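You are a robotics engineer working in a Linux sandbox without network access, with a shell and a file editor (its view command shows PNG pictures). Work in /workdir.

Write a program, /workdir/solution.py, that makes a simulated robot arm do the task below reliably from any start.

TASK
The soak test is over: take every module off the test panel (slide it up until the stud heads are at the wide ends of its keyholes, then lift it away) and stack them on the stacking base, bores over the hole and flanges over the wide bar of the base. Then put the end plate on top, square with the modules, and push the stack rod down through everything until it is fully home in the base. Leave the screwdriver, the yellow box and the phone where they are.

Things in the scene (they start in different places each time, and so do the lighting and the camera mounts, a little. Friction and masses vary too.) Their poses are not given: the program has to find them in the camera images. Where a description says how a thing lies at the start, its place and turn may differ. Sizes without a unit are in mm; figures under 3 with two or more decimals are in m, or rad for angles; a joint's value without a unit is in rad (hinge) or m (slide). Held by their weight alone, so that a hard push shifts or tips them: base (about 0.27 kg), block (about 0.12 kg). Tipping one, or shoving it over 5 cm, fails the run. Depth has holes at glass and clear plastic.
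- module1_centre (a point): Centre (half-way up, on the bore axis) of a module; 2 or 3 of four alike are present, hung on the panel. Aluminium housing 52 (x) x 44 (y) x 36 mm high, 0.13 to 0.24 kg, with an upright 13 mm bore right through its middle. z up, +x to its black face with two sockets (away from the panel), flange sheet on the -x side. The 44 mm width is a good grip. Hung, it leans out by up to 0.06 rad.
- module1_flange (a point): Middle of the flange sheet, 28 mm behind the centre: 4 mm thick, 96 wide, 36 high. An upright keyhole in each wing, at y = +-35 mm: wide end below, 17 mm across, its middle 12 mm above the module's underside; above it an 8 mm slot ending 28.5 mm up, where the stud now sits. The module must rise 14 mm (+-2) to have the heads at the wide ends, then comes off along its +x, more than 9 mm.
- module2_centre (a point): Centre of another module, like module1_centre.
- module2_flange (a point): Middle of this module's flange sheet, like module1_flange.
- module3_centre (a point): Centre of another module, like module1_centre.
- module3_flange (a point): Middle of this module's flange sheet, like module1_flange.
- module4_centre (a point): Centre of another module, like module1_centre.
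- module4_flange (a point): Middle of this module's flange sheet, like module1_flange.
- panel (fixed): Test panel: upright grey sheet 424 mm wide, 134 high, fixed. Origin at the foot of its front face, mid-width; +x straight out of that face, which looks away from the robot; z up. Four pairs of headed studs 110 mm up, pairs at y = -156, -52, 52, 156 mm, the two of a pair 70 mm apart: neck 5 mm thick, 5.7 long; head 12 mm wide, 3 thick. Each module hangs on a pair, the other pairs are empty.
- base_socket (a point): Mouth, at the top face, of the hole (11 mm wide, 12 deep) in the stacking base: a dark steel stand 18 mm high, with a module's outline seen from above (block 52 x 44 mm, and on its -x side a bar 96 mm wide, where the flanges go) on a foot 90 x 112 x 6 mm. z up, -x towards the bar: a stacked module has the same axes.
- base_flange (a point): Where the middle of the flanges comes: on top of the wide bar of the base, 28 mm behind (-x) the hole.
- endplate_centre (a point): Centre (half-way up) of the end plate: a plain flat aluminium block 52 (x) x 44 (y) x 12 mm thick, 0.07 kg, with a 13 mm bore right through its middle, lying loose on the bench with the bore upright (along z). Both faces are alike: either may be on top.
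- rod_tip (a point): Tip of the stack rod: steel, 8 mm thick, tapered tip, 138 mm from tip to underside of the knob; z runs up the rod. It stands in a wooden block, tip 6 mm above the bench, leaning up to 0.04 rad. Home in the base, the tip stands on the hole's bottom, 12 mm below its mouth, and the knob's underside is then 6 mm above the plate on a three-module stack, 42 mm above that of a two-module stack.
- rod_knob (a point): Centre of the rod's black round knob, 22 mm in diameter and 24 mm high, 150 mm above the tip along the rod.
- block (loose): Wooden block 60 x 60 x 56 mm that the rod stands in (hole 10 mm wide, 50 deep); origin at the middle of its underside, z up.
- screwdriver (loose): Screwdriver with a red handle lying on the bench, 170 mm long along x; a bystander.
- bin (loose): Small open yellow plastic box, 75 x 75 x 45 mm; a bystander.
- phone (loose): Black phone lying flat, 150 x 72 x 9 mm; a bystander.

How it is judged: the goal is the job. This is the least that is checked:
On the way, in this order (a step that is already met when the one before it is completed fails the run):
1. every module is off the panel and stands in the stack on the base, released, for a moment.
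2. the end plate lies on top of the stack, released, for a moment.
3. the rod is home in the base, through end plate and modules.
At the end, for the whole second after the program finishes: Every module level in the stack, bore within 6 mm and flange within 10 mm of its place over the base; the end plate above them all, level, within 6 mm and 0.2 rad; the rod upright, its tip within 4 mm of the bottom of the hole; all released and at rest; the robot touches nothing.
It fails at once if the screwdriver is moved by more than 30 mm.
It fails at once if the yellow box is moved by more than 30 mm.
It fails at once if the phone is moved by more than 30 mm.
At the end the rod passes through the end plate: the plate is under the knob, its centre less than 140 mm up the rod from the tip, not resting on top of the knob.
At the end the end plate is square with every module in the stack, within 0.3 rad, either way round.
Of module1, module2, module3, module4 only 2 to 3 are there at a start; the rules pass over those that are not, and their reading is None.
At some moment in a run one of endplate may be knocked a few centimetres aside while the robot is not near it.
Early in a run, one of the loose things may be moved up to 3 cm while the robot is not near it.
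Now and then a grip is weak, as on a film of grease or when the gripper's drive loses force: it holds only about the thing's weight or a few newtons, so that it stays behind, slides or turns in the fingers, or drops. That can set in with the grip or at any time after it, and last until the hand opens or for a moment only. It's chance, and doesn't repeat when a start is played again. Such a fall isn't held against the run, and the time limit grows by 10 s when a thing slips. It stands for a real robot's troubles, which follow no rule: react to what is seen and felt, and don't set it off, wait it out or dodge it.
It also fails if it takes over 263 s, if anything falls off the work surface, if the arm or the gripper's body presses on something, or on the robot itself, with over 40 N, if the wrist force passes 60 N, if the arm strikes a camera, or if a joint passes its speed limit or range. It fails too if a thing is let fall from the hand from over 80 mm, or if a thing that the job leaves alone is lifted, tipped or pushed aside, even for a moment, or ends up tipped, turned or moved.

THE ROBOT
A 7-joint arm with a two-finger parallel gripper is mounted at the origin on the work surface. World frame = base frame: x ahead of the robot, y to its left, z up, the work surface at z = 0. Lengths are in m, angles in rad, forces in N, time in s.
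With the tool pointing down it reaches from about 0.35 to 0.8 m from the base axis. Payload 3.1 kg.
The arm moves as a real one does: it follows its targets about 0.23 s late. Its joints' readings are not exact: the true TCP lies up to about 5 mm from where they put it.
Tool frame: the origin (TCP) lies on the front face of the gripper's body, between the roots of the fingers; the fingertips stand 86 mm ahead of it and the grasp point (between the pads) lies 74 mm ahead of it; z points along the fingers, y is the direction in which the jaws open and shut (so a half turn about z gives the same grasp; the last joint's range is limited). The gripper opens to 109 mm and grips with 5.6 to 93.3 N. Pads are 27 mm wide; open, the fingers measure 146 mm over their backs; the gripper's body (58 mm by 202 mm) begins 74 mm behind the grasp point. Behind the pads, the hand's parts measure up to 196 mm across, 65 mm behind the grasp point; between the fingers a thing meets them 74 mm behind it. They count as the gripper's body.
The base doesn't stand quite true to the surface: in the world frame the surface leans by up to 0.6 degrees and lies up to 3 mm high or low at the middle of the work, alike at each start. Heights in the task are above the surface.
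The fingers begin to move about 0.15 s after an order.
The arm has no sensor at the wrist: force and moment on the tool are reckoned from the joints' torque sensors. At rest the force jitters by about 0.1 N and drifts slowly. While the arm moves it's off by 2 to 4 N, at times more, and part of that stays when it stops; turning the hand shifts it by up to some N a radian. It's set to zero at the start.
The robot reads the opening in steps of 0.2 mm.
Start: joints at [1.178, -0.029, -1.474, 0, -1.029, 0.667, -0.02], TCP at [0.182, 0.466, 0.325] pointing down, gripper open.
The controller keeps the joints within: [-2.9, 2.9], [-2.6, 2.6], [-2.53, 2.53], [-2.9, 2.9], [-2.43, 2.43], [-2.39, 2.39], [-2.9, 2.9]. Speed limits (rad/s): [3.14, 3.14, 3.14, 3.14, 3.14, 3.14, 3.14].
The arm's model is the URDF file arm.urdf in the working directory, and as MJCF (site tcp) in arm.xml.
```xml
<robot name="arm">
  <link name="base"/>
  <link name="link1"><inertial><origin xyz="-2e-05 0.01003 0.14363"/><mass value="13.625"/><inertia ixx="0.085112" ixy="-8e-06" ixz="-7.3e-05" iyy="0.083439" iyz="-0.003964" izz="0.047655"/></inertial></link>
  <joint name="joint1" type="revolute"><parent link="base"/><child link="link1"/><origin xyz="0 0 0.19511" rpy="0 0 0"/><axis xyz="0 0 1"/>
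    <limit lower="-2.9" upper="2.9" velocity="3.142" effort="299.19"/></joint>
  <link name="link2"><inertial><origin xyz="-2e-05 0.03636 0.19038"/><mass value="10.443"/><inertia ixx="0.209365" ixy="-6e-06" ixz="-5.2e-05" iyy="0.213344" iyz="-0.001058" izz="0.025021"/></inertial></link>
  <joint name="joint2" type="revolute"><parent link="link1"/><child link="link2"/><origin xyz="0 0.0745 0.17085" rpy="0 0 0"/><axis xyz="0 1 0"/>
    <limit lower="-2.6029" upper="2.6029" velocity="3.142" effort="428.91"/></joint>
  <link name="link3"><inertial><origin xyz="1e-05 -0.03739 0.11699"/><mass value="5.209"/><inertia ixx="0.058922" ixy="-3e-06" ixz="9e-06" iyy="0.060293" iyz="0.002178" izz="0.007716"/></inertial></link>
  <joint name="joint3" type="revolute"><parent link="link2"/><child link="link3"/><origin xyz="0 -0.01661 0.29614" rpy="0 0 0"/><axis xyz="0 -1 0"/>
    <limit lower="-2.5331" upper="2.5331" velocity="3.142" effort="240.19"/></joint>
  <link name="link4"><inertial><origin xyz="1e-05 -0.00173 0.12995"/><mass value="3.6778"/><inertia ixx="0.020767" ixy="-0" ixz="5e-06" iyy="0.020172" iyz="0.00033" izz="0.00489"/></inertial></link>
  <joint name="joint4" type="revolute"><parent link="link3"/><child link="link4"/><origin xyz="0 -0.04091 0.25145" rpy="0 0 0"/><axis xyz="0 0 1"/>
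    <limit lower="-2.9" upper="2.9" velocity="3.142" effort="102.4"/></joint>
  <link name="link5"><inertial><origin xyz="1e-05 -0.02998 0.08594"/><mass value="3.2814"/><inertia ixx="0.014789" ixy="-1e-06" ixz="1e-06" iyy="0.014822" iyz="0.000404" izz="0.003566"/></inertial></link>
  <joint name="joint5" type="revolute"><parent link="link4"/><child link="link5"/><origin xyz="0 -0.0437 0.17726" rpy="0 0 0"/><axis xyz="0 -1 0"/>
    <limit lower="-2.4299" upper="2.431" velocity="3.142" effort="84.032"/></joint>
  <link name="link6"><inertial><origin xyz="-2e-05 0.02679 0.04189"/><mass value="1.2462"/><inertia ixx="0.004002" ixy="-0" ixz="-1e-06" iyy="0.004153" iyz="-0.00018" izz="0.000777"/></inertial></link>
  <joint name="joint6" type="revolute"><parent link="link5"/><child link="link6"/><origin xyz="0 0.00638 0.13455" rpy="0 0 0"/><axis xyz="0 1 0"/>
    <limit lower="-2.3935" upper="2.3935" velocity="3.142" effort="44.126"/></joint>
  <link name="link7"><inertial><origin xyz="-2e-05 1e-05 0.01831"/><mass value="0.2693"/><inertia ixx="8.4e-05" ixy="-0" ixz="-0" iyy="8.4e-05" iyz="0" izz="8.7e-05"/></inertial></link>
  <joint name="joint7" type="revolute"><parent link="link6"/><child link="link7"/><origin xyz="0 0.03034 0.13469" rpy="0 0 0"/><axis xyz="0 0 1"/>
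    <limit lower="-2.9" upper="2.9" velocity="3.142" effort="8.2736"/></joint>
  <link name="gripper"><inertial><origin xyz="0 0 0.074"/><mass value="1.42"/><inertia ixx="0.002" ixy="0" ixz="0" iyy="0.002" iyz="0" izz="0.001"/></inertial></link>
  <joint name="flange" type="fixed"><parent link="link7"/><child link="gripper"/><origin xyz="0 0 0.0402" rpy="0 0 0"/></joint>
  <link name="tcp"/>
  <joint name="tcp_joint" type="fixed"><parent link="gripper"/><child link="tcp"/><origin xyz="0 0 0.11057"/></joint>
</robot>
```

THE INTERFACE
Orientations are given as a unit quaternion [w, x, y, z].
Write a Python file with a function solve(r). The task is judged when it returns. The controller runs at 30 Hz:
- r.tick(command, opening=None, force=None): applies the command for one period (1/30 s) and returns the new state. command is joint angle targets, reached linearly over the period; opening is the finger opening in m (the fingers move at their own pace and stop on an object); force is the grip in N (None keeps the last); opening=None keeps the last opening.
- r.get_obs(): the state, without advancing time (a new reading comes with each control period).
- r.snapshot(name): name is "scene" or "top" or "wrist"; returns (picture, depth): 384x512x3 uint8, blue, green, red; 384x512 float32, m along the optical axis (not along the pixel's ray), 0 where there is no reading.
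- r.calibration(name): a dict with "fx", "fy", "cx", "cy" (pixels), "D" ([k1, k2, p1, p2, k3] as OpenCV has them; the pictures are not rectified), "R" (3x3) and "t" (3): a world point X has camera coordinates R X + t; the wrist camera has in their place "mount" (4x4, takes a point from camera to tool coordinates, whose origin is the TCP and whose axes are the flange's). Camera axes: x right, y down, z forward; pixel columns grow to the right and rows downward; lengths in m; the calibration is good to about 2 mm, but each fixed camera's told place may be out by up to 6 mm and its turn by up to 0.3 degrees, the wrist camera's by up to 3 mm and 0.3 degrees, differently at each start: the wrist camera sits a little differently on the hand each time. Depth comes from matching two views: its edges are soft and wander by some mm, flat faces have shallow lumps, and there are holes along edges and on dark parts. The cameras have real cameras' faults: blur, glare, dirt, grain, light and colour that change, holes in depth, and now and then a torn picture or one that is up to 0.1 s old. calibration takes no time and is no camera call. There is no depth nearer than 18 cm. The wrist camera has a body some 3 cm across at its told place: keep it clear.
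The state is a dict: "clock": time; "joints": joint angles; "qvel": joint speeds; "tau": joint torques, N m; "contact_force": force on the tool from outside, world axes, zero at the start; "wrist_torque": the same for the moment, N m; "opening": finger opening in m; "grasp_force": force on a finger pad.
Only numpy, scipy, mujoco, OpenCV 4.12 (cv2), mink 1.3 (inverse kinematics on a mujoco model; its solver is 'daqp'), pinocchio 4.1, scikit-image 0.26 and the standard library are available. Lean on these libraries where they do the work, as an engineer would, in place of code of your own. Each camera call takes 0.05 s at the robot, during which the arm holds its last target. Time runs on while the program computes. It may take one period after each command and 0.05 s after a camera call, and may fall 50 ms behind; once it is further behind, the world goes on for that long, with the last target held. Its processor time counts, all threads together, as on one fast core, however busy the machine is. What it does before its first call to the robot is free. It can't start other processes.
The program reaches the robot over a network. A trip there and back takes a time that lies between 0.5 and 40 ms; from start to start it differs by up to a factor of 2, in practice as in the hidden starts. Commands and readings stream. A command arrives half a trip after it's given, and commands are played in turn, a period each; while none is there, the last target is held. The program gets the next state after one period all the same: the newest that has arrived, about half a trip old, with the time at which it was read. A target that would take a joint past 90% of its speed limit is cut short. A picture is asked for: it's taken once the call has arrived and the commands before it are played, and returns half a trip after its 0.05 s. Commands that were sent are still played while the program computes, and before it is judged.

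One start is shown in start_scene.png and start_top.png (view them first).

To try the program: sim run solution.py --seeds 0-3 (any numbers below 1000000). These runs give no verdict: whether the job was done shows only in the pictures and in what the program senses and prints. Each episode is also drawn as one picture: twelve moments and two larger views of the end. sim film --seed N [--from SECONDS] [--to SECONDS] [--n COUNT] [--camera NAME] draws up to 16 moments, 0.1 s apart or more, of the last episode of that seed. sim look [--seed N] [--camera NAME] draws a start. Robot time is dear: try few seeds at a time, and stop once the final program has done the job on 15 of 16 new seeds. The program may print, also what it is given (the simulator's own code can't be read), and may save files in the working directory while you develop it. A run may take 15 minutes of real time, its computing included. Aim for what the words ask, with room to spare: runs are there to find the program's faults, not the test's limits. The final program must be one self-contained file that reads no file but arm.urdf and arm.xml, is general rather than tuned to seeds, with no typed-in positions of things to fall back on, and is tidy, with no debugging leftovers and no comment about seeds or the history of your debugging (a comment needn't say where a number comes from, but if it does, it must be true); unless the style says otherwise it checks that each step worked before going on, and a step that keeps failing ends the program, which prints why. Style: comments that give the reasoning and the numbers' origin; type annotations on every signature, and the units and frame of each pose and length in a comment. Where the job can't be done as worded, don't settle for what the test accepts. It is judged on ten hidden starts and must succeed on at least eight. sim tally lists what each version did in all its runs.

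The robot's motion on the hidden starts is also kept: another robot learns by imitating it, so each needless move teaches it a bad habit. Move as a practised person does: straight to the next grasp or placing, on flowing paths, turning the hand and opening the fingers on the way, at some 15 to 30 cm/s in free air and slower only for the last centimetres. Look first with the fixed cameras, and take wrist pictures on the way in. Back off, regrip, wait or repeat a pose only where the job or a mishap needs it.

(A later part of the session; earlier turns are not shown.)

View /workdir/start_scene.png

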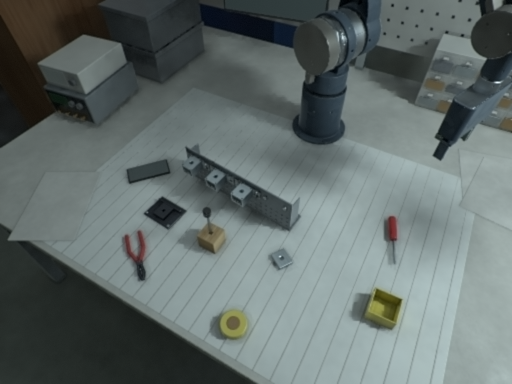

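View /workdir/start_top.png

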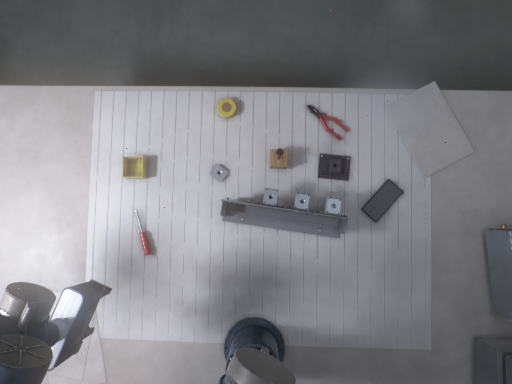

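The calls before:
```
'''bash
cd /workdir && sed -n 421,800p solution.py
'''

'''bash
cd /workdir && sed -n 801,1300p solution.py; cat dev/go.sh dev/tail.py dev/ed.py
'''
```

```text
BENCH_BOX = box((-1000, 2000), (-1500, 1500), (-100, 0))  # from a level frame on the bench


def hand_boxes(opening: float) -> Array:
    """The hand at an opening (m), in the hand frame: fingers, their slides, body, camera, wrist."""
    inner = opening / 2 / MM
    return np.array([*(box((-13.5, 13.5), (s * inner, s * (inner + 18.5)), (-12, 74)) for s in (1, -1)),
                     *(box((-24, 24), (s * inner, s * (inner + 43.5)), (65, 74)) for s in (1, -1)),
                     box((-29, 29), (-101, 101), (74, 184)),
                     box((29, 105), (0, 40), (145, 185)),
                     box((-60, 60), (-60, 60), (184, 420))])


def hand_screens(opening: float) -> Array:
    """What of the hand blocks the wrist camera (hand frame); the body's lower edge is rounded."""
    return np.array([*hand_boxes(opening - 2 * MM)[:4], box((-29, 29), (-101, 101), (84, 150))])


def finger_edges(opening: float) -> Array:
    """The fingers' outline at an opening (m), in the hand frame. The sizes are fitted to wrist
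    pictures from 28 starts, over which the errors of the camera's mount average out."""
    inner = opening / 2 / MM
    return np.vstack([edge for s in (1, -1) for edge in (
        line((12.8, s * (inner + 18.1), -11), (12.8, s * (inner + 18.1), 25)),
        line((12.8, s * (inner + 10), -13.3), (12.8, s * (inner + 17), -13.3)),
        line((12.3, s * (inner + 1), -12), (12.3, s * (inner + 9), -12)),
        line((-13.3, s * inner, -11), (-13.3, s * inner, 12)),
        line((-2, s * (inner + 6), -12), (-10, s * inner, -12)))])


def module_edges(eye: Array) -> Array:
    """A module's clearest edges; the places of its screws and its black face are from pictures."""
    edges = []
    if eye[2] > 30 * MM:
        edges += [line((-24, y, 18), (26, y, 18)) for y in (22, -22)] + [circle((0, 0, 18), 7, 0, 24)]
        edges += [circle((x, y, 18), 1.9, 1, 14) for x in (22, -22) for y in (18, -18)]
    if eye[0] > 50 * MM:
        corners = [(26.3, 19, 15), (26.3, -19, 15), (26.3, -19, -15), (26.3, 19, -15)]
        sides = 4 if eye[0] > 0.6 * abs(eye[2]) else 1  # at a glancing angle only its top is clear
        edges += [line(corners[i], corners[(i + 1) % 4], 1) for i in range(sides)]
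    return np.vstack(edges) if eye[2] > 30 * MM else module_outline(eye, *edges)


def module_outline(eye: Array, *marks: Array) -> Array:
    """All edges of a module's housing and flange that show, along with some marks on it."""
    housing = box_edges([(-26, 26), (-22, 22), (-18, 18)], eye)
    flange = box_edges([(-30, -26), (-48, 48), (-18, 18)], eye, outline_only=True)
    bore = [circle((0, 0, -18), 7, 0, 24)] if eye[2] < -30 * MM else []
    edges = np.vstack([housing[housing[:, 0] > -25 * MM], flange, *bore])
    solids = np.array([box((-26, 25), (-21, 21), (-17, 17)), box((-29.5, -26.5), (-47, 47), (-17, 17))])
    return np.vstack([edges[~hidden(edges[:, :3], eye, solids)], *marks])


def plate_edges(eye: Array) -> Array:
    """The end plate's edges and the chamfered mouth of its bore."""
    return np.vstack([box_edges([(-26, 26), (-22, 22), (-6, 6)], eye),
                      circle((0, 0, np.copysign(6, eye[2])), 7, 0, 32)])


def rod_edges(eye: Array) -> Array:
    """Outline of knob and shaft (frame: the knob's centre, z up the rod)."""
    toward = np.array([*eye[:2], 0.0]) / (np.hypot(*eye[:2]) + 1e-9)
    top, bottom = circle((0, 0, 12), 11.2, 0, 48), circle((0, 0, -11), 10.6, 0, 32)
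    edges = [top[top[:, :3] @ toward * eye[2] < 0], bottom[bottom[:, :3] @ toward * eye[2] > 0]]
    for side in (np.cross(UP, toward), np.cross(toward, UP)):
        edges += [line(11.2 * side + 12 * UP, 11.2 * side - 10 * UP),
                  line(4 * side - 40 * UP, 4 * side - 135 * UP)[::2]]
    return np.vstack(edges)


def base_edges(eye: Array) -> Array:
    """The foot's outline and its two bright screws (places from pictures), the raised block's
    top and the hole (socket frame)."""
    block = box_edges([(-26, 26), (-22, 22), (-12, 0)], eye)
    return np.vstack([box_edges([(-49, 41), (-56, 56), (-18, -12)], eye, outline_only=True),
                      block[(block[:, 2] == 0) & (block[:, 0] > -25 * MM)], circle((0, 0, 0), 5.5, 1, 32),
                      *(circle((32, y, -10.5), 4.6, -1, 28) for y in (48, -48))])


def block_edges(eye: Array) -> Array:
    """The edges of the wooden block's top (frame: its middle)."""
    edges = box_edges([(-30, 30), (-30, 30), (-56, 0)], eye)
    return edges[edges[:, 2] == 0]


@dataclass(frozen=True, eq=False)
class Grip:
    """A way to hold a thing."""

    hand: Array  # the hand in the thing's frame
    width: float  # m, between the pads
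    cost: float  # how much worse than the plain grip it is, in rad of turning


def module_grips() -> Iterable[Grip]:
    """Pads on the 44 mm sides. Tilting the hand, or gripping high, keeps its body off the panel
    and off other modules. The grips from the front, from below, with the camera behind or across
    the 36 mm height are for a module that has fallen over."""
    for flip in (0.0, np.pi):
        about = frame(yaw=flip)
        for pitch in (0.0, 0.3, 0.55, 0.8):
            for z in (2, 12):
                yield Grip(frame(z=z * MM, pitch=pitch) @ about, 44 * MM, 2 * pitch + 0.04 * (z - 2) + flip)
        for pitch in (-0.5, 1.2, np.pi / 2, np.pi - 0.8):
            yield Grip(frame(6 * MM, pitch=pitch) @ about, 44 * MM, 2.0)
        for roll in (np.pi / 2, -np.pi / 2):
            for pitch in (0.6, 1.0):
                yield Grip(frame(8 * MM, roll=roll) @ frame(pitch=pitch) @ about, 36 * MM, 2.0)


def plate_grips() -> Iterable[Grip]:
    """Either pair of sides, tilted or not, with the fingertips' lowest corner 2.5 mm over the
    plate's underside."""
    for quarter in range(4):
        for pitch in (0.0, 0.2, -0.2, 0.4, -0.4, 0.6, -0.6, 0.8, -0.8):
            x, z = 8 * np.sin(pitch), 12 * np.cos(pitch) + 13.5 * abs(np.sin(pitch)) - 3.5
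            yield Grip(frame(yaw=quarter * np.pi / 2) @ frame(x * MM, 0.0, z * MM, pitch=pitch),
                       (52 if quarter % 2 else 44) * MM, 2 * abs(pitch) + 0.3 * (quarter % 2))


@dataclass(frozen=True, eq=False)
class Kind:
    """What is known of a kind of thing to be moved; all in its own frame."""

    name: str
    boxes: Array
    edges: Model
    grips: Sequence[Grip]
    turns: Sequence[float]  # rad about z: the ways it may go on the stack
    top: float  # m above its origin
    force: float  # N: ten times its weight or more, yet it slides before a snag overloads the wrist


MODULE = Kind("module", np.array([box((-26, 27), (-22, 22), (-18, 18)), box((-30, -26), (-48, 48), (-18, 18))]),
              module_edges, tuple(module_grips()), (0.0,), 18 * MM, 25.0)
PLATE = Kind("end plate", np.array([box((-26, 26), (-22, 22), (-6, 6))]),
             plate_edges, tuple(plate_grips()), (0.0, np.pi), 6 * MM, 25.0)
# The second grip is for a rod that lies on the bench, x up: the hand slants by 45 degrees to take
# it, and by as much the other way to hold it upright.
ROD = Kind("rod", np.array([box((-11, 11), (-11, 11), (-12, 12)), box((-4, 4), (-4, 4), (-150, -12))]),
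           rod_edges, (Grip(frame(z=1 * MM), 22 * MM, 0.0), Grip(frame(9.5 * MM, 0.0, 4 * MM, pitch=0.8), 22 * MM, 2.0)),
           tuple(np.arange(8) * np.pi / 4), 12 * MM, 20.0)


@dataclass(eq=False)
class Thing:
    """A module, the end plate or the rod, and where it is believed to be."""

    kind: Kind
    pose: Array  # world
    height: float  # m, of its origin above the bench while it rests
    lean: Array = field(default_factory=frame)  # its turn from a level frame while it rests
    parked: bool = False  # on its studs, or in its block

    @property
    def boxes(self) -> Array:
        """Its boxes in the world."""
        return self.pose @ self.kind.boxes


# ------------------------------------------------------------------------------ the fixed cameras
# `views` is the top camera's view, then the scene camera's.

def within_reach(points: Array) -> Array:
    """Which world points (m) lie where the arm can work."""
    radius = np.hypot(points[..., 0], points[..., 1])
    return (radius > 0.33) & (radius < 0.82) & (points[..., 0] > 0.15)


def bench_plans(views: Sequence[View], height: float) -> list[Plan]:
    """The arm's whole working area in each view, at `height` (m) above the bench."""
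    return [Plan(view, (0.5, 0.0), height, 0.55, 4 * MM) for view in views]


def find_panel(scene: View) -> Array:
    """World pose of the panel: the upright sheet that most points at its height lie on."""
    points = scene.points((scene.heights > 65 * MM) & (scene.heights < 140 * MM))
    flat = points[within_reach(points), :2]
    if len(flat) < 200:
        raise Trouble("the scene camera does not show the panel")
    best = (0, 0.0, 0.0)
    for yaw in np.arange(-np.pi / 2, np.pi / 2, 0.01):
        counts, bins = np.histogram(flat @ (np.cos(yaw), np.sin(yaw)), 200, (-0.8, 0.8))
        best = max(best, (counts.max(), yaw, bins[counts.argmax()] + 4 * MM))
    _, yaw, distance = best
    face = flat[np.abs(flat @ (np.cos(yaw), np.sin(yaw)) - distance) < 10 * MM]
    dx, dy, *middle = cv2.fitLine(face.astype(np.float32), cv2.DIST_HUBER, 0.002, 1e-4, 1e-4).ravel()
    along = (face - middle) @ (dx, dy)
    # Keep the 424 mm, plus noise, that hold most points: the rod may stand in line with the panel.
    start = max(np.percentile(along, np.arange(20)), key=lambda s: np.sum((along >= s) & (along < s + 0.44)))
    ends = np.percentile(along[(along >= start - 0.01) & (along < start + 0.45)], [1, 99])
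    x, y = middle + ends.mean() * np.array([dx, dy])
    outward = np.sign(dy * x - dx * y) * np.array([dy, -dx])  # the face looks away from the robot
    return scene.level(x, y, 0.0, np.arctan2(outward[1], outward[0]))


def find_modules(views: Sequence[View], panel: Array) -> list[Thing]:
    """The modules: at the stud pairs that have many depth points in front of them."""
    x, y, z = carry(np.linalg.inv(panel), np.vstack([view.points() for view in views])).T
    out = (x > 22 * MM) & (x < 62 * MM) & (z > 85 * MM) & (z < 140 * MM)  # clear of the sheet's depth noise
    counts = np.array([np.sum(out & (np.abs(y - slot) < 30 * MM)) for slot in SLOTS])
    slots = np.array(SLOTS)[counts > 0.4 * counts.max()]
    if not 2 <= len(slots) <= 3:
        raise Trouble(f"{len(slots)} modules are seen on the panel, where 2 or 3 should hang")
    return [Thing(MODULE, panel @ frame(y=slot) @ HUNG_AT @ HUNG_LEAN, HUNG_AT[2, 3], HUNG_LEAN, parked=True)
            for slot in slots]


def find_block(views: Sequence[View]) -> Array:
    """World pose of the middle of the wooden block's top."""
    plans = bench_plans(views, 56 * MM)
    evidence = np.mean([np.minimum(plan.surface(), plan.vivid()) for plan in plans], axis=0)
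    evidence[~within_reach(plans[0].points())] = -1
    pose, score = plans[0].match(evidence, (60, 60), np.arange(0, np.pi / 2, 0.2))
    if score < 0.25:
        raise Trouble("the fixed cameras do not show the rod's block")
    return pose


def find_base(views: Sequence[View], screens: Array) -> Array:
    """World pose of the base's socket: a dark foot of the right size, with a raised middle that
    tells it from the phone and from shadows. `screens`: world boxes that may hide parts of it."""
    plans = bench_plans(views, 6 * MM)
    evidence = np.mean([plan.darkness() for plan in plans], axis=0)
    evidence[~within_reach(plans[0].points())] = -1
    raised = cv2.blur(np.mean([plan.surface() for plan in bench_plans(views, 18 * MM)], axis=0), (9, 9))
    rough, score = plans[0].match(evidence, (90, 112), np.arange(0, np.pi, 0.2), bonus=0.3 * raised)
    if score < 0.3:
        raise Trouble("the fixed cameras do not show the stacking base")
    ways = []  # the foot's outline is the same turned by half; its screws and its hole are not
    for view in views:
        near = Plan(view, rough[:2, 3], 6 * MM, 0.09, 2 * MM)
        foot, _ = near.match(near.darkness(), (90, 112), yaw_of(rough) + np.arange(-0.2, 0.21, 0.04))
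        ways.append([fit_edges(view, base_edges, foot @ frame(yaw=yaw) @ SOCKET_ON_FOOT, (4, 4, 0, 0, 0, 30), screens)
                     for yaw in (0.0, np.pi)])
    top, scene = max(zip(*ways), key=lambda fits: fits[0].score + fits[1].score)
    # Each camera's told place is out by some mm; halfway between them is better than either.
    apart = (scene.pose - top.pose)[:3, 3]
    return shifted(top.pose, apart / 2) if np.linalg.norm(apart) < 20 * MM else top.pose


def find_plate(views: Sequence[View], taken: Array) -> Thing:
    """The end plate: a low grey step with a dark bore, outside the world boxes `taken`."""
    plans = bench_plans(views, 12 * MM)
    points = plans[0].points()
    evidence = np.mean([np.where(plan.vivid(), -1, plan.surface()) for plan in plans], axis=0)
    evidence[~within_reach(points) | inside(points, taken, 10 * MM)] = -1
    dots = np.mean([plan.dots() for plan in plans], axis=0)
    face, score = plans[0].match(evidence, (52, 44), np.arange(0, np.pi / 2, 0.3), bonus=0.4 * dots)
    if score < 0.3:
        raise Trouble("the fixed cameras do not show the end plate")
    fits = [fit_edges(views[0], plate_edges, face @ frame(z=-6 * MM, yaw=yaw), (4, 4, 0, 0, 0, 150), taken)
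            for yaw in np.arange(6) * np.pi / 6]
    return Thing(PLATE, max(fits, key=lambda fit: fit.score).pose, 6 * MM)


# ------------------------------------------------------------------------------ wrist depth

def fit_shaft(view: View, pose: Array) -> tuple[Array, int]:
    """The rod's world pose, swung about its knob onto the depth points of its shaft that lie
    within 12 mm of it, and how many points it rests on (0: too few, the pose is unchanged)."""
    local = np.linalg.inv(pose)
    points = carry(local, view.points(view.window(carry(pose, np.outer([0, -0.15], UP)), 25)))
    points = points[(np.hypot(*points[:, :2].T) < 12 * MM) & (points[:, 2] > -135 * MM) & (points[:, 2] < -35 * MM)]
    if len(points) < 40:
        return pose, 0
    # The camera sees the near half of the 8 mm shaft, on average pi/4 of the radius before its axis.
    toward = carry(local, view.eye)[:2]
    across, down = points[:, :2] - np.pi / 4 * 4 * MM * toward / np.linalg.norm(toward), points[:, 2:]
    slope = np.median(across / down, axis=0)
    for limit in (6 * MM, 5 * MM):
        keep = np.hypot(*(across - down * slope).T) < limit
        if keep.sum() < 30:
            return pose, 0
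        slope = np.linalg.lstsq(down[keep], across[keep], rcond=None)[0][0]
    return pose @ frame(pitch=np.arctan(slope[0]), roll=-np.arctan(slope[1])), int(keep.sum())


def strays(view: View, known: Array) -> list[Array]:
    """World points (m), cluster by cluster, of what stands on the bench outside the `known`
    world boxes. Pixels on steep steps are left out, as their depth hangs in mid-air."""
    heights = np.nan_to_num(view.heights)
    steep = cv2.morphologyEx(heights, cv2.MORPH_GRADIENT, np.ones((3, 3))) > 9 * MM
    mask = (heights > 3.5 * MM) & ~steep
    mask[mask] = ~inside(view.points(mask), known, 5 * MM)
    _, labels = cv2.connectedComponents(cv2.dilate(mask.astype(np.uint8), np.ones((7, 7))))
    points, labels = view.points(mask), labels[mask]
    return [points[labels == label] for label in np.flatnonzero(np.bincount(labels) > 150)]


def box_around(view: View, points: Array) -> Array:
    """The smallest upright world box on the bench that holds some world points (m)."""
    (x, y), (length, width), degrees = cv2.minAreaRect((points[:, :2] / MM).astype(np.float32))
    top = np.percentile(view.height_of(points), 95) / MM
    return view.level(x * MM, y * MM, 0.0, np.radians(degrees)) @ box(
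        (-length / 2 - 1, length / 2 + 1), (-width / 2 - 1, width / 2 + 1), (0, top))


def register(poses: Array, boxes: Array, points: Array) -> tuple[Array, Array]:
    """Pull many world poses of a thing (its `boxes` square in its own frame) onto world points
    (m) by iterated closest points. Returns them and the share of the points that each explains."""
    centres, halves = boxes[:, None, None, :3, 3], np.diagonal(boxes, 0, 1, 2)[:, None, None, :3]
    for width in np.geomspace(15 * MM, 2 * MM, 14):
        local = (points - poses[:, None, :3, 3]) @ poses[:, :3, :3]
        beyond = np.abs(local - centres) - halves
        outside = np.maximum(beyond, 0)
        distances = np.linalg.norm(outside, axis=-1) + np.minimum(beyond.max(axis=-1), 0)
        normals = np.where(distances[..., None] > 0, outside / np.maximum(distances, 1e-9)[..., None],
                           beyond == beyond.max(axis=-1, keepdims=True)) * np.sign(local - centres)
        normal = np.take_along_axis(normals, distances.argmin(axis=0)[None, ..., None], axis=0)[0]
        distance = distances.min(axis=0)[..., None]
        rows = np.concatenate([normal, np.cross(local, normal)], axis=-1)
        weighted = np.swapaxes(rows / (1 + (distance / width) ** 2), 1, 2)
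        step = np.linalg.solve(weighted @ rows + np.diag([1, 1, 1, 1e-3, 1e-3, 1e-3]), weighted @ distance)[..., 0]
        change = np.tile(np.eye(4), (len(poses), 1, 1))
        change[:, :3, :3], change[:, :3, 3] = Rotation.from_rotvec(step[:, 3:]).as_matrix(), step[:, :3]
        poses = poses @ change
    return poses, np.mean(1 / (1 + (distance[..., 0] / (3 * MM)) ** 2), axis=1)


def recognise(view: View, kind: Kind, points: Array, screens: Array) -> Fit | None:
    """A thing of some kind, lying in any way, in a cluster of world points (m); None if it is
    something else. Depth proposes poses, and the picture's edges decide between them."""
    random = np.random.default_rng(0)
    points = random.choice(points, 100)
    body = np.vstack([carry(part, random.uniform(-0.9, 0.9, (60, 3))) for part in kind.boxes])

    def rated(poses: Array) -> tuple[Array, Array]:
        """Registered poses and their merit: less where the camera sees through the thing."""
        poses, explained = register(poses, kind.boxes, points)
        world = body @ np.swapaxes(poses[:, :3, :3], 1, 2) + poses[:, None, :3, 3]
        heights = view.height_of(world)
        seen = cv2.remap(view.heights, view.pixels(world).astype(np.float32), None, cv2.INTER_NEAREST,
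                         borderValue=np.nan)
        return poses, explained - np.mean((seen < heights - 4 * MM) | (heights < -2 * MM), axis=1) * 2

    poses = np.tile(np.eye(4), (500, 1, 1))
    poses[:, :3, :3] = Rotation.random(len(poses), random).as_matrix()
    poses[:, :3, 3] = points.mean(axis=0) - kind.top * UP - poses[:, :3, :3] @ body.mean(axis=0)
    poses, merit = rated(poses)
    # Depth hardly tells a box's half turns apart, so all of them go on to the edge fit.
    halves = np.array([frame(), frame(yaw=np.pi), frame(pitch=np.pi), frame(roll=np.pi)])
    poses, merit = rated((poses[np.argsort(-merit)[:12:2], None] @ halves).reshape(-1, 4, 4))
    model = (lambda eye: module_outline(eye, module_edges(eye))) if kind is MODULE else kind.edges
    fits = [(fit_edges(view, model, pose, (2, 2, 1, 25, 25, 25), screens), worth)
            for pose, worth in zip(poses, merit) if worth > max(0.35, merit.max() - 0.35)]
    fits = [Fit(fit.pose, fit.support, fit.score + worth / 2) for fit, worth in fits if fit.support > SUPPORT]
    return max(fits, key=lambda fit: fit.score, default=None)


def bare_spots(view: View, near: Array) -> list[Array]:
    """Level world frames on the three widest patches of bare bench about a world point (m)."""
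    plan = Plan(view, near, 6 * MM, 0.25, 5 * MM)
    points = plan.points()
    bare = cv2.medianBlur(np.uint8(plan.surface() < -0.5), 5) * within_reach(points)
    width = cv2.distanceTransform(np.pad(bare, 1), cv2.DIST_L2, 3)[1:-1, 1:-1] * plan.cell
    # A module reaches 57 mm from its centre; past 90 mm, nearness counts for more than room.
    merit = np.where(width > 60 * MM, np.minimum(width, 90 * MM) - 0.1 * np.linalg.norm(points - near, axis=2), -1)
    spots = []
    while len(spots) < 3 and merit.max() > -1:
        point = points.reshape(-1, 3)[merit.argmax()]
        spots.append(view.level(point[0], point[1], 0.0))
        merit[np.linalg.norm(points - point, axis=2) < 60 * MM] = -1
    return spots


# ------------------------------------------------------------------------------ the arm

PERIOD = 1 / 30  # s
# Speeds (m/s): in free air, on the way in, in its last 3 cm, and to touch down. Meeting something
# hard was measured to give 14 N per cm/s; at CLOSE a picture 0.1 s old misleads by only 4.5 mm.
FAST, NEAR, CLOSE, CREEP = 0.26, 0.09, 0.045, 0.012
TURN_RATE = 1.2  # rad/s of the hand


def smoothing_weights() -> Array:
    """Weights of the last waypoints, newest first, that make the command: a 0.3 s bell, which
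    rounds corners and ramps speeds, led by 0.09 s to undo most of the 0.13 s first-order part of
    the arm's lag (fitted to its joint readings)."""
    bell = np.hanning(11) / np.hanning(11).sum()
```

```text
    return bell + 0.09 / PERIOD * np.diff(bell, prepend=0.0)


def coordinates(hand: Array) -> Array:
    """The arguments of `frame` for a world pose of the hand, its yaw within half a turn of the
    arm's own heading, so that no leg winds the last joint through its stop."""
    result, heading = unframe(hand), np.arctan2(hand[1, 3], hand[0, 3])
    result[3] = heading + wrap(result[3] - heading)
    return result


class Arm:
    """Streams the hand along a queue of straight legs, which may be changed at any time."""

    def __init__(self, robot: Any, model: mujoco.MjModel) -> None:
        self.robot = robot
        self.state = robot.get_obs()
        self.scratch, self.target = mink.Configuration(model), mink.Configuration(model)
        self.target.update(self.state["joints"])
        self.reach = mink.FrameTask("tcp", "site", position_cost=1.0, orientation_cost=0.5)
        # The spare joint keeps elbow and wrist bent about as they are at the start.
        self.posture = mink.PostureTask(model, cost=np.array([0.1, 0.1, 1.5, 1, 1, 1, 0.1]) * 1e-3)
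        self.posture.set_target(self.state["joints"])
        self.weights = smoothing_weights()
        self.queue: deque[Array] = deque()  # waypoints to come, one a period, as `coordinates`
        self.recent = np.tile(coordinates(self.hand), (len(self.weights), 1))  # the last ones played
        self.opening, self.grip_force = float(self.state["opening"]), MODULE.force  # orders: m, N
        self.idle_force = np.array(self.state["contact_force"])  # N, world: what the sensing is off by
        calibration = robot.calibration("wrist")
        self.lens = Lens(calibration)
        self.mount = TOOL_IN_HAND @ calibration["mount"]  # the wrist camera in the hand frame

    def hand_at(self, joints: Array) -> Array:
        """World pose of the hand at some joint angles (rad)."""
        self.scratch.update(joints)
        return self.scratch.get_transform_frame_to_world("tcp", "site").as_matrix() @ np.linalg.inv(TOOL_IN_HAND)

    @property
    def hand(self) -> Array:
        """World pose of the hand by the joint readings."""
        return self.hand_at(self.state["joints"])

    @property
    def end(self) -> Array:
        """World pose of the hand when the queue has run out."""
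        return frame(*(self.queue[-1] if self.queue else self.recent[0]))

    @property
    def force(self) -> Array:
        """Force (N, world) on the hand that has come up in about the last second."""
        return self.state["contact_force"] - self.idle_force

    def solve(self, configuration: mink.Configuration, hand: Array, rounds: int) -> None:
        """Move a configuration towards the joint angles for a world pose of the hand."""
        self.reach.set_target(mink.SE3.from_matrix(hand @ TOOL_IN_HAND))
        for _ in range(rounds):
            step = mink.solve_ik(configuration, [self.reach, self.posture], 1.0, "daqp", damping=1e-5)
            configuration.integrate_inplace(step * min(1.0, 0.3 / (np.abs(step).max() + 1e-9)), 1.0)

    def reaches(self, hand: Array) -> bool:
        """Whether the arm gets to a world pose of the hand from where it is, with its joints
        0.15 rad short of their stops."""
        self.scratch.update(self.target.q)
        for waypoint in np.linspace(self.recent[0], coordinates(hand), 6)[1:]:
            self.solve(self.scratch, frame(*waypoint), 3)
        joints = self.scratch.q
        free = (np.abs(joints) < self.scratch.model.jnt_range[:, 1] - 0.15).all()
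        return free and distance_between(self.hand_at(joints), hand) < 2 * MM

    def route(self, poses: Array, speed: float) -> None:
        """Queue straight legs through one or more world poses of the hand, at `speed` (m/s)."""
        way = np.array([coordinates(pose) for pose in (self.end, *np.reshape(poses, (-1, 4, 4)))])
        legs = np.diff(way, axis=0)
        times = np.cumsum([0, *np.maximum(np.linalg.norm(legs[:, :3], axis=1) / speed,
                                          np.linalg.norm(legs[:, 3:], axis=1) / TURN_RATE) + 1e-9])
        ticks = np.linspace(0, times[-1], max(1, int(times[-1] / PERIOD + 0.7)) + 1)[1:]
        self.queue.extend(np.column_stack([np.interp(ticks, times, column) for column in way.T]))

    def halt(self) -> None:
        """Stop at once where the hand is, which also takes back any pressure."""
        self.queue.clear()
        self.recent[:] = coordinates(self.hand)

    def tick(self) -> None:
        """Play one period."""
        self.recent = np.vstack([self.queue.popleft() if self.queue else self.recent[0], self.recent[:-1]])
        self.solve(self.target, frame(*self.weights @ self.recent), 2)
        self.state = self.robot.tick(self.target.q, self.opening, self.grip_force)
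        self.idle_force += self.force * PERIOD

    def arrived(self, tolerance: float) -> bool:
        """Whether the queue has run out and the hand is within `tolerance` (m) of its end."""
        return not self.queue and distance_between(self.hand, self.end) < tolerance

    def look(self) -> tuple[View, Array]:
        """A wrist picture, and the world pose of the hand when it was taken."""
        before = self.state
        shot = self.robot.snapshot("wrist")
        self.state = self.robot.get_obs()
        # Pictures taken on the move showed that they date from the start of the camera's 0.05 s.
        share = 1 - 0.05 / max(self.state["clock"] - before["clock"], 0.05)
        hand = self.hand_at(before["joints"] + share * (self.state["joints"] - before["joints"]))
        return View(shot, self.lens, hand @ self.mount), hand

    def calibrate_camera(self) -> None:
        """Correct the wrist camera's place on the hand by where it sees the fingers."""
        view, hand = self.look()
        fit = fit_edges(view, lambda eye: finger_edges(self.state["opening"]), hand, (2, 2, 2, 0, 0, 0),
                        hand @ hand_screens(self.opening)[-1:])
        if fit.support < 0.6:
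            raise Trouble("the wrist camera does not show the fingers")
        self.mount = np.linalg.inv(fit.pose) @ view.pose


# ------------------------------------------------------------------------------ the job

HOVER = 55 * MM  # how far short of first contact a journey ends and the straight way in begins
MARGIN = 22 * MM  # kept from everything on a journey; rounding a corner uses up some of it
SPARE = 24 * MM  # the jaws open this much wider than the thing
BUMP = 28.0  # N: a new force that stops any move; the limits are 40 and 60 N
ATTEMPTS = 6  # for each thing


@dataclass
class Move:
    """How a thing is to be held, and where it is to go."""

    grip: Grip
    turn: float = 0.0  # rad about z on the stack
    spot: Array | None = None  # or else a world pose on the bench, to take it again from there
    cost: float = np.inf  # in rad of turning


class Job:
    """What the robot knows of the bench, and the steps of the work."""

    def __init__(self, robot: Any, arm: Arm) -> None:
        self.arm = arm
        arm.calibrate_camera()
        views = [self.fixed_view(robot, name) for name in ("top", "scene")]
        # World poses: the foot of the panel's face, the base's socket, the middle of the block's top.
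        self.panel = find_panel(views[1])
        self.modules = find_modules(views, self.panel)
        self.base = find_base(views, np.concatenate([self.panel @ PANEL_BOXES, *(m.boxes for m in self.modules)]))
        self.block = find_block(views)
        self.plate = find_plate(views, np.concatenate([self.panel @ PANEL_BOXES, self.base @ BASE_BOXES]))
        self.rod = Thing(ROD, views[0].level(*self.block[:2, 3], 156 * MM, yaw_of(self.base)), 156 * MM, parked=True)
        self.clutter = np.empty((0, 4, 4))  # world boxes of other things, as last seen from the wrist
        self.spots: list[Array] = []  # world frames on bare bench, as last seen from the wrist
        self.stack: list[Thing] = []  # what is in place, from the bottom
        self.held: Thing | None = None
        self.in_hand = np.eye(4)  # the held thing in the hand frame
        self.move = Move(MODULE.grips[0])  # for the thing in work

    @staticmethod
    def fixed_view(robot: Any, name: str) -> View:
        """A fixed camera's view. Its heights are out by up to 10 mm, while the bench is within
        3 mm of z = 0 at the middle of the work, so the camera is moved to put it there."""
        calibration, shot = robot.calibration(name), robot.snapshot(name)
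        lens, world_in_camera = Lens(calibration), np.eye(4)
        world_in_camera[:3] = np.column_stack([calibration["R"], calibration["t"]])
        told = View(shot, lens, np.linalg.inv(world_in_camera))
        return View(shot, lens, shifted(told.pose, told.height_of(np.array([0.55, 0.0, 0.0])) * UP))

    # ---- what is where

    def obstacles(self, *without: Thing | None) -> Array:
        """World boxes of everything known to stand on the bench, but for some things."""
        things = [thing for thing in (*self.modules, self.plate, self.rod) if thing not in without]
        return np.concatenate([self.panel @ PANEL_BOXES, [self.block @ BLOCK_BOX], self.base @ BASE_BOXES,
                               *(thing.boxes for thing in things)])

    def bench(self, height: float, over: Array) -> Array:
        """The bench as one world box, lying `height` (m) under a world pose."""
        level = shifted(self.base, (over - self.base)[:3, 3])
        return (level @ frame(z=-height) @ BENCH_BOX)[None]

    def seat(self, thing: Thing, turn: float = 0.0) -> Array:
        """World pose that a thing is to have on the stack as it stands."""
        if thing.kind is ROD:  # the tip is 150 mm under the knob's centre and goes 12 mm into the base
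            return self.base @ frame(z=138 * MM, yaw=turn)
        return self.base @ frame(z=len(self.stack) * 36 * MM + thing.kind.top, yaw=turn)

    def screens(self, hand: Array, *things: Thing) -> Array:
        """World boxes that block the wrist camera: the hand at a world pose, its load, some things."""
        load = [hand @ self.in_hand @ self.held.kind.boxes] if self.held else []
        return np.concatenate([hand @ hand_screens(self.arm.state["opening"]), *load,
                               *(thing.boxes for thing in things)])

    def best_fit(self, view: View, model: Model, starts: Iterable[Array], spread: Sequence[float],
                 screens: Array) -> Array | None:
        """The world pose from the first of `starts` that gives a sure fit, or else the best fair one."""
        fits = []
        for start in starts:
            self.step()  # the arm keeps going between the pieces of the computing
            fits.append(fit_edges(view, model, start, spread, screens))
            if fits[-1].support > 0.65:
                return fits[-1].pose
        best = max(fits, key=lambda fit: fit.score)
        return best.pose if best.support > SUPPORT else None

    def move_base(self, pose: Array) -> None:
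        """Take a new world pose for the base, and for the stack with it."""
        for thing in self.stack:
            thing.pose = pose @ np.linalg.inv(self.base) @ thing.pose
        self.base = pose

    def see_base(self, view: View, hand: Array, *on_it: Thing) -> bool:
        """Find the base in a wrist picture; it may have been moved by 3 cm."""
        def starts() -> Iterable[Array]:
            """Where it was, then where the picture has its dark foot."""
            yield view.level(*self.base[:2, 3], 18 * MM, yaw_of(self.base))
            plan = Plan(view, self.base[:2, 3], 6 * MM, 0.12, 2.5 * MM)
            blocked = hidden(plan.points().reshape(-1, 3), view.eye, screens).reshape(plan.size, -1)
            evidence = np.where(blocked, 0, (plan.darkness() + np.sign(plan.surface())) / 2)
            foot, _ = plan.match(evidence, (90, 112), yaw_of(self.base) + np.arange(-0.4, 0.41, 0.08))
            yield foot @ SOCKET_ON_FOOT

        screens = self.screens(hand, *self.stack, *on_it)
        pose = self.best_fit(view, base_edges, starts(), (2.5, 2.5, 0, 0, 0, 30), screens)
        if pose is not None:
            self.move_base(pose)
        return pose is not None

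    def see_resting(self, view: View, hand: Array, thing: Thing) -> bool:
        """Find a thing near where it is thought to rest, at the same height and lean."""
        hanging = thing.kind is MODULE and thing.parked

        def starts() -> Iterable[Array]:
            """Level frames: where it was, then where depth has a top of its size."""
            yaw = yaw_of(thing.pose @ np.linalg.inv(thing.lean))
            yield view.level(*thing.pose[:2, 3], thing.height, yaw)
            if thing.kind is not ROD and thing.lean[2, 2] > 0.99:
                loose = thing.kind is PLATE  # it may have been knocked aside and spun
                plan = Plan(view, thing.pose[:2, 3], thing.height + thing.kind.top, 0.11 if loose else 0.055, 2 * MM)
                turns = np.arange(-1.5, 1.6, 0.15) if loose else (0.0,) if hanging else np.arange(-0.3, 0.31, 0.1)
                face, _ = plan.match(plan.surface(), (52, 44), yaw + np.array(turns), bore=13)
                for quarter in (0.0, np.pi / 2) if loose else (0.0,):
                    yield face @ frame(z=-thing.kind.top, yaw=quarter)

        spread = (2.5, 2.5, 0, 0, 10, 20) if hanging else (2.5, 2.5, 0, 0, 0, 50)
        stand = self.best_fit(view, rebased(thing.kind.edges, thing.lean), starts(), spread,
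                              self.screens(hand, *(other for other in self.stack if thing.kind is ROD)))
        if stand is None:
            return False
        if hanging:  # what corrects one module's place corrects the panel's and the others'
            slot = min(SLOTS, key=lambda y: abs((np.linalg.inv(self.panel) @ stand)[1, 3] - y))
            panel = view.level(*stand[:2, 3], HUNG_AT[2, 3], yaw_of(stand)) @ np.linalg.inv(frame(y=slot) @ HUNG_AT)
            for module in self.modules:
                if module.parked:
                    module.pose = panel @ np.linalg.inv(self.panel) @ module.pose
            self.panel = panel
        thing.pose = stand @ thing.lean
        return True

    def see_parked_rod(self, view: View, hand: Array) -> bool:
        """Find the rod in its block, which may have been moved by 3 cm."""
        def starts() -> Iterable[Array]:
            """Where the block was, then where depth has its top."""
            yield view.level(*self.block[:2, 3], 56 * MM, yaw_of(self.block))
            plan = Plan(view, self.block[:2, 3], 56 * MM, 0.09, 2 * MM)
            yield plan.match(plan.surface(), (60, 60), np.arange(0, np.pi / 2, 0.13))[0]

        block = self.best_fit(view, block_edges, starts(), (2.5, 2.5, 0, 0, 0, 50), self.screens(hand))
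        if block is None:
            return False
        # Leaning, the rod touches the 50 mm hole at both ends, so its axis crosses the hole's
        # middle, 125 mm under the knob's centre.
        pivot = view.level(*carry(block, -25 * MM * UP)[:2], 31 * MM, yaw_of(self.base))
< truncated lines 270-283 >
...about the
        hand's axes. The result too is in the hand frame."""
        self.step()
        fit = fit_edges(view, rebased(self.held.kind.edges, start), hand, spread,
                        hand @ hand_screens(self.arm.state["opening"]))
        return Fit(np.linalg.inv(hand) @ fit.pose @ start, fit.support, fit.score)

    def see_load(self, view: View, hand: Array) -> bool:
        """Check how the held thing sits in the fingers; False if it has slid or turned in them."""
        if self.held.kind is ROD:  # its round knob doesn't fix its lean, so that is always measured
            pose, count = fit_shaft(view, hand @ self.in_hand)
            if not count:
                pose, _ = max((fit_shaft(view, hand @ self.in_hand @ frame(pitch=swing))
                               for swing in sorted(np.arange(-7, 8) * 0.13, key=abs)), key=lambda fit: fit[1])
            self.in_hand = np.linalg.inv(hand) @ pose
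        # Any slip shifts it in the picture; 2 mm down the fingers looks like 1 mm sideways.
        fit = self.fit_load(view, hand, self.in_hand, (1.5, 0.7, 0, 0, 0, 0))
        if fit.support > SUPPORT and abs((fit.pose - self.in_hand)[0, 3]) < 0.9 * MM:
            return True
        # Flat pads let it slide along them and turn about the jaws' axis, and nothing else.
        pitches = (0.0,) if self.held.kind is ROD else (0.0, 0.25, -0.25, 0.5, -0.5)
        self.arm.queue.clear()
        best = fit
        for start in (frame(z=-drop * MM, pitch=pitch) @ self.in_hand for pitch in pitches for drop in (0, 7, 14)):
            spread = (0.5, 0.3, 3, 0, 0, 0) if self.held.kind is ROD else (2, 0.3, 3, 0, 80, 0)
            best = max(best, self.fit_load(view, hand, start, spread), key=lambda option: option.score)
            if best.support > 0.7 and best is not fit:
                break
        if best.support > SUPPORT:
            self.in_hand = best.pose
        return False

    # ---- moving

    def step(self) -> None:
        """Play one period, and watch for a bump or a lost load."""
        self.arm.tick()
        if np.linalg.norm(self.arm.force) > BUMP:
            self.arm.halt()
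            raise Trouble("the hand bumped into something")
        if self.held and self.arm.state["opening"] < self.move.grip.width - 4 * MM:
            self.held.pose, self.held = self.arm.hand @ self.in_hand, None
            raise Lost("it slipped out of the fingers")

    def play(self, until: Callable[[], bool], patience: float = 1.0) -> None:
        """Go on until a condition holds, or for at most `patience` (s) after the queue ran out."""
        while not until() and patience > 0:
            patience -= PERIOD * (not self.arm.queue)
            self.step()

    def feel_down(self, limit: float, until: Callable[[], bool]) -> bool:
        """Go on until a condition holds or, which returns True, the hand is pushed up by `limit` (N)."""
        self.play(lambda: until() or self.arm.force[2] > limit)
        if self.arm.force[2] <= limit:
            return False
        self.arm.halt()
        return True

    def travel(self, goal: Array) -> None:
        """Queue the way to a world pose of the hand: straight in plan, turning on the way, and in
        height like a string pulled taut over what stands between."""
        start, end = coordinates(self.arm.end), coordinates(goal)
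        length = np.linalg.norm((end - start)[:3]) + 0.1 * np.linalg.norm((end - start)[3:])
        share = np.linspace(0, 1, 4 + int(length / 0.018))
        way = start + np.outer(share, end - start)
        moving = hand_boxes(max(self.arm.opening, self.move.grip.width))
        if self.held:
            moving = np.concatenate([moving, self.in_hand @ self.held.kind.boxes])
        fixed = [self.obstacles(self.held), self.clutter, self.bench(18 * MM, self.base)]
        if self.rod.parked and self.plate not in self.stack:  # it may have been moved since it was seen
            fixed.append([self.rod.pose @ box((-35, 35), (-35, 35), (-156, 12))])
        moving = np.array([frame(*waypoint) for waypoint in way])[:, None] @ moving
        axes, apart, extent = separations(moving[:, :, None], np.concatenate(fixed))
        gap = (np.abs(apart) - extent).max(axis=-1)
        # Where an end of the way is tighter than the margin, the room only has to grow from there.
        along = (share * length)[:, None, None]
        need = np.minimum(MARGIN, np.minimum(gap[0] + 0.08 * along, gap[-1] + 0.08 * (length - along)) - 1 * MM)
        rise = np.where(axes[..., 2] > 0.3, (need[..., None] + extent - apart) / (axes[..., 2] + 1e-9), np.inf)
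        rise = np.where(gap < need, rise.min(axis=-1), 0).max(axis=(1, 2))
        floor = np.where(rise > 0, way[:, 2] + rise, -np.inf)
        way[1:-1, 2] = np.max([way[1:-1, 2], floor[:-2], floor[1:-1], floor[2:]], axis=0)
        i, corners = 0, []
        while i < len(way) - 1:
            i += 1 + int(np.argmax((way[i + 1:, 2] - way[i, 2]) / (share[i + 1:] - share[i])))
            corners.append(frame(*way[i]))
        self.arm.route(np.array(corners), FAST)

    def home_in(self, goal: Callable[[], tuple[Array, Array]], see: Callable[[View, Array], bool], mouth: float,
                legs: Sequence[tuple[float, float]]) -> bool:
        """Travel to a goal and start down the straight way into it, steering by wrist pictures;
        False if they don't show it. `goal` gives the hand's world pose and the direction it comes
        from, as `see` last left them. Contact can begin `mouth` (m) before it. `legs` are the way
        in: (m before the goal, m/s)."""
        def before(distance: float) -> Array:
            """World pose of the hand `distance` (m) before the goal."""
            pose, axis = goal()
            return shifted(pose, distance * axis)

        def errors(hand: Array) -> tuple[float, float]:
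            """How far (m) a world pose of the hand is before the goal, and how far off the way
            in; a turn counts by what it does 10 cm from the grasp point."""
            pose, axis = goal()
            offset = (hand - pose)[:3, 3]
            return offset @ axis, np.linalg.norm(np.cross(offset, axis)) + 0.1 * angle_between(hand, pose)

        def within(distance: float, off: float) -> bool:
            """Whether the hand's two errors are under some limits (m)."""
            return bool(np.less(errors(self.arm.hand), (distance, off)).all())

        def go_in() -> None:
            """Queue the rest of the way in."""
            distance, _ = errors(self.arm.end)
            for end, speed in legs:
                if end < distance:
                    self.arm.route(before(end), speed)

        def look(tries: int) -> bool:
            """Take pictures until one shows the goal, and drop the way in, which is out of date."""
            for _ in range(tries):
                seen = see(*self.arm.look())
                self.arm.queue.clear()
                if seen:
                    return True
            return False

        hover = mouth + HOVER
        for _ in range(3):
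            self.travel(before(hover))
            go_in()
            self.play(lambda: within(hover + 10 * MM, 5 * MM))
            if not look(3):
                return False
            distance, off = errors(self.arm.end)
            if off < 18 * MM:
                break
            hover = max(distance, mouth + 35 * MM)  # it has been moved: go over, and look again
        self.arm.route(before(max(distance - off / 2, mouth + 10 * MM)), 1.5 * NEAR)
        go_in()
        # The second picture is the sharp one: the hand now moves only along the way in, so the
        # moment at which it was taken matters little.
        self.play(lambda: within(mouth + 24 * MM, 1 * MM) or within(mouth + 16 * MM, np.inf))
        look(2)
        distance, off = errors(self.arm.end)
        if off > 4 * MM:  # too much to make up on the move
            self.arm.route(before(max(distance, mouth + 12 * MM)), NEAR)
            self.play(lambda: self.arm.arrived(2 * MM))
        else:
            self.arm.route(before(distance - 1 * MM), NEAR)
        go_in()
        return True

    # ---- choosing

    def rests(self) -> list[tuple[Array, float]]:
        """World poses on bare bench, with their costs (rad), in which a module may be set down to
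        take it anew: upright, or else on its flange, from where it can be stood up."""
        upright = [(frame(z=18 * MM, yaw=yaw_of(self.base) + yaw), 6.0) for yaw in np.arange(-2, 3) * 0.8]
        on_flange = [(frame(z=30 * MM, yaw=yaw, pitch=-np.pi / 2), 10.0) for yaw in np.arange(8) * np.pi / 4]
        return [(spot @ pose, cost) for spot in self.spots for pose, cost in (*upright, *on_flange)]

    def choose(self, thing: Thing) -> Move:
        """The move with the least turning of the hand and enough room at both ends. A thing that
        is held keeps its grip and goes onto the bench."""
        places = [] if self.held else [(self.seat(thing, turn), 0.0, turn, None) for turn in thing.kind.turns]
        if thing.kind is MODULE and not thing.parked:
            places += [(pose, cost, 0.0, pose) for pose, cost in self.rests()]
        now, options = coordinates(self.arm.end), []
        for grip in [self.move.grip] if self.held else thing.kind.grips:
            pick = self.arm.end if self.held else thing.pose @ grip.hand
            for pose, cost, turn, spot in places:
                place = pose @ grip.hand
                if min(pick[2, 2], place[2, 2]) > 0.4:  # the hand slants by 66 degrees at most
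                    way = np.array([now, coordinates(pick), coordinates(place)])
                    turning = np.linalg.norm(np.diff(way[:, 3:], axis=0), axis=1).sum()
                    options.append((Move(grip, turn, spot, cost + grip.cost + turning), pick, place))
        around = np.concatenate([self.obstacles(thing, *self.stack), self.clutter])
        under = np.concatenate([self.bench(thing.height, thing.pose), *(other.boxes for other in self.stack)])
        best = Move(self.move.grip)
        for move, pick, place in sorted(options, key=lambda option: option[0].cost):
            if move.cost >= best.cost:
                break
            boxes = hand_boxes(move.grip.width + SPARE)
            # The fingers are meant to come close to things, so they only need to miss them; the
            # rest of the hand should have 16 mm, as the fixed cameras' picture may be out by half that.
            gaps = np.concatenate([room(hand @ boxes[2:], around) for hand in (pick, place)])
            fingers = min(room(pick @ boxes[:2], np.concatenate([around, under])).min(), room(pick @ boxes[2:], under).min(),
                          room(place @ boxes, self.bench(18 * MM, self.base)).min() + 3 * MM)
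            move.cost += np.sum((np.maximum(16 * MM - gaps, 0) / (6 * MM)) ** 2) + 20 * (min(fingers, gaps.min()) < 0)
            plain = min(pick[2, 2], place[2, 2]) > 0.99 and max(abs(yaw_of(pick)), abs(yaw_of(place))) < 1.8
            if move.cost < best.cost and (plain or (self.arm.reaches(pick) and self.arm.reaches(place))):
                best = move
        if np.isinf(best.cost):
            raise Trouble("the hand has no way to take it and put it down")
        return best

    # ---- the steps

    def pick(self, thing: Thing) -> None:
        """Go to a thing and close the fingers on it."""
        def plan() -> None:
            """Settle the move, and open the fingers for it on the way."""
            self.move = self.choose(thing)
            self.arm.opening = self.move.grip.width + SPARE

        def goal() -> tuple[Array, Array]:
            """The grasp, reached along the fingers."""
            hand = thing.pose @ self.move.grip.hand
            return hand, hand[:3, 2]

        def see(view: View, hand: Array) -> bool:
            """Find the thing. While the fingers are still clear of it, another move may suit better."""
            if not (self.see_parked_rod(view, hand) if thing is self.rod and thing.parked
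                    else self.see_resting(view, hand, thing)):
                return False
            if distance_between(hand, goal()[0]) > mouth + 35 * MM and thing.kind is not ROD:
                if not thing.parked:
                    self.step()
                    self.see_clutter(view, hand)
cd /workdir; cat solution.py dev/tail.py $2 > dev/rec.py; sim run dev/rec.py --seeds $1

# ======== development recorder
import pickle as _pk, time as _tm, traceback as _tb
_solve=solve; _REC=dict(ticks=[],shots=[],fits=[],ev=[]); _clock=[0.0]
_fit=fit_edges
def fit_edges(view,model,pose,spread,screens):
    t=_tm.process_time(); f=_fit(view,model,pose,spread,screens); t=_tm.process_time()-t
    E=model(carry(np.linalg.inv(f.pose),view.eye)); W=carry(f.pose,E[:,:3])
    _REC['fits'].append(dict(shot=view.k,t=_clock[0],name=getattr(model,'__name__',''),start=pose,pose=f.pose,support=f.support,score=f.score,px=view.pixels(W),vis=~hidden(W,view.eye,screens),cpu=t,spread=spread,screens=screens))
    return f
_vi=View.__init__
def _vinit(self,shot,lens,pose):
    _vi(self,shot,lens,pose); self.k=len(_REC['shots']); _REC['shots'].append((shot,pose,_clock[0],'wrist' if lens.matrix[0,0]<320 else 'top' if pose[2,3]>1.1 else 'scene'))
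View.__init__=_vinit
def _wrap(name):
    f=getattr(Job,name)
    def g(self,*a,**k):
        _REC['ev'].append((_clock[0],name,None))
        r=f(self,*a,**k)
        _REC['ev'].append((_clock[0],name+' end',dict(hand=self.arm.hand,in_hand=self.in_hand,base=self.base,mount=self.arm.mount,panel=self.panel,block=self.block,things=[(t.pose,t.parked) for t in (*self.modules,self.plate,self.rod)],r=r if isinstance(r,(bool,float)) else (r.grip.hand,r.turn,r.spot,r.cost) if isinstance(r,Move) else None,clutter=self.clutter)))
        return r
    setattr(Job,name,g)
for _n in 'pick unhook lift place let_go seated see_resting see_parked_rod see_load see_base feel_down search choose'.split(): _wrap(_n)
class _R:
    def __init__(s,r): s.r=r
    def tick(s,q,o=None,f=None):
        o,f=_hook(s,o,f)
        st=s.r.tick(q,o,f); _clock[0]=st['clock']; _REC['ticks'].append((np.array(q),o,st)); return st
    def __getattr__(s,n): return getattr(s.r,n)
def _hook(s,o,f): return o,f
def solve(r):
    try: _solve(_R(r))
    except Exception: print(_tb.format_exc())
    _REC['cal']={n:r.calibration(n) for n in('top','scene','wrist')}
    k=0
    while True:
        try: f=open(f'/workdir/data/run_{k}.pkl','xb'); break
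        except FileExistsError: k+=1
    _pk.dump(_REC,f); f.close(); print('record',k,'t',round(_clock[0],1))
def edit(*pairs,f='/workdir/solution.py'):
    s=open(f).read()
    for p in pairs:
        if len(p)==2:
            assert s.count(p[0])==1,(s.count(p[0]),p[0][:80]); s=s.replace(p[0],p[1])
        else:
            assert s.count(p[0])==1,(s.count(p[0]),p[0][:80]); a=s.index(p[0]); b=s.index(p[1],a); s=s[:a]+p[2]+s[b:]
    open(f,'w').write(s)
```

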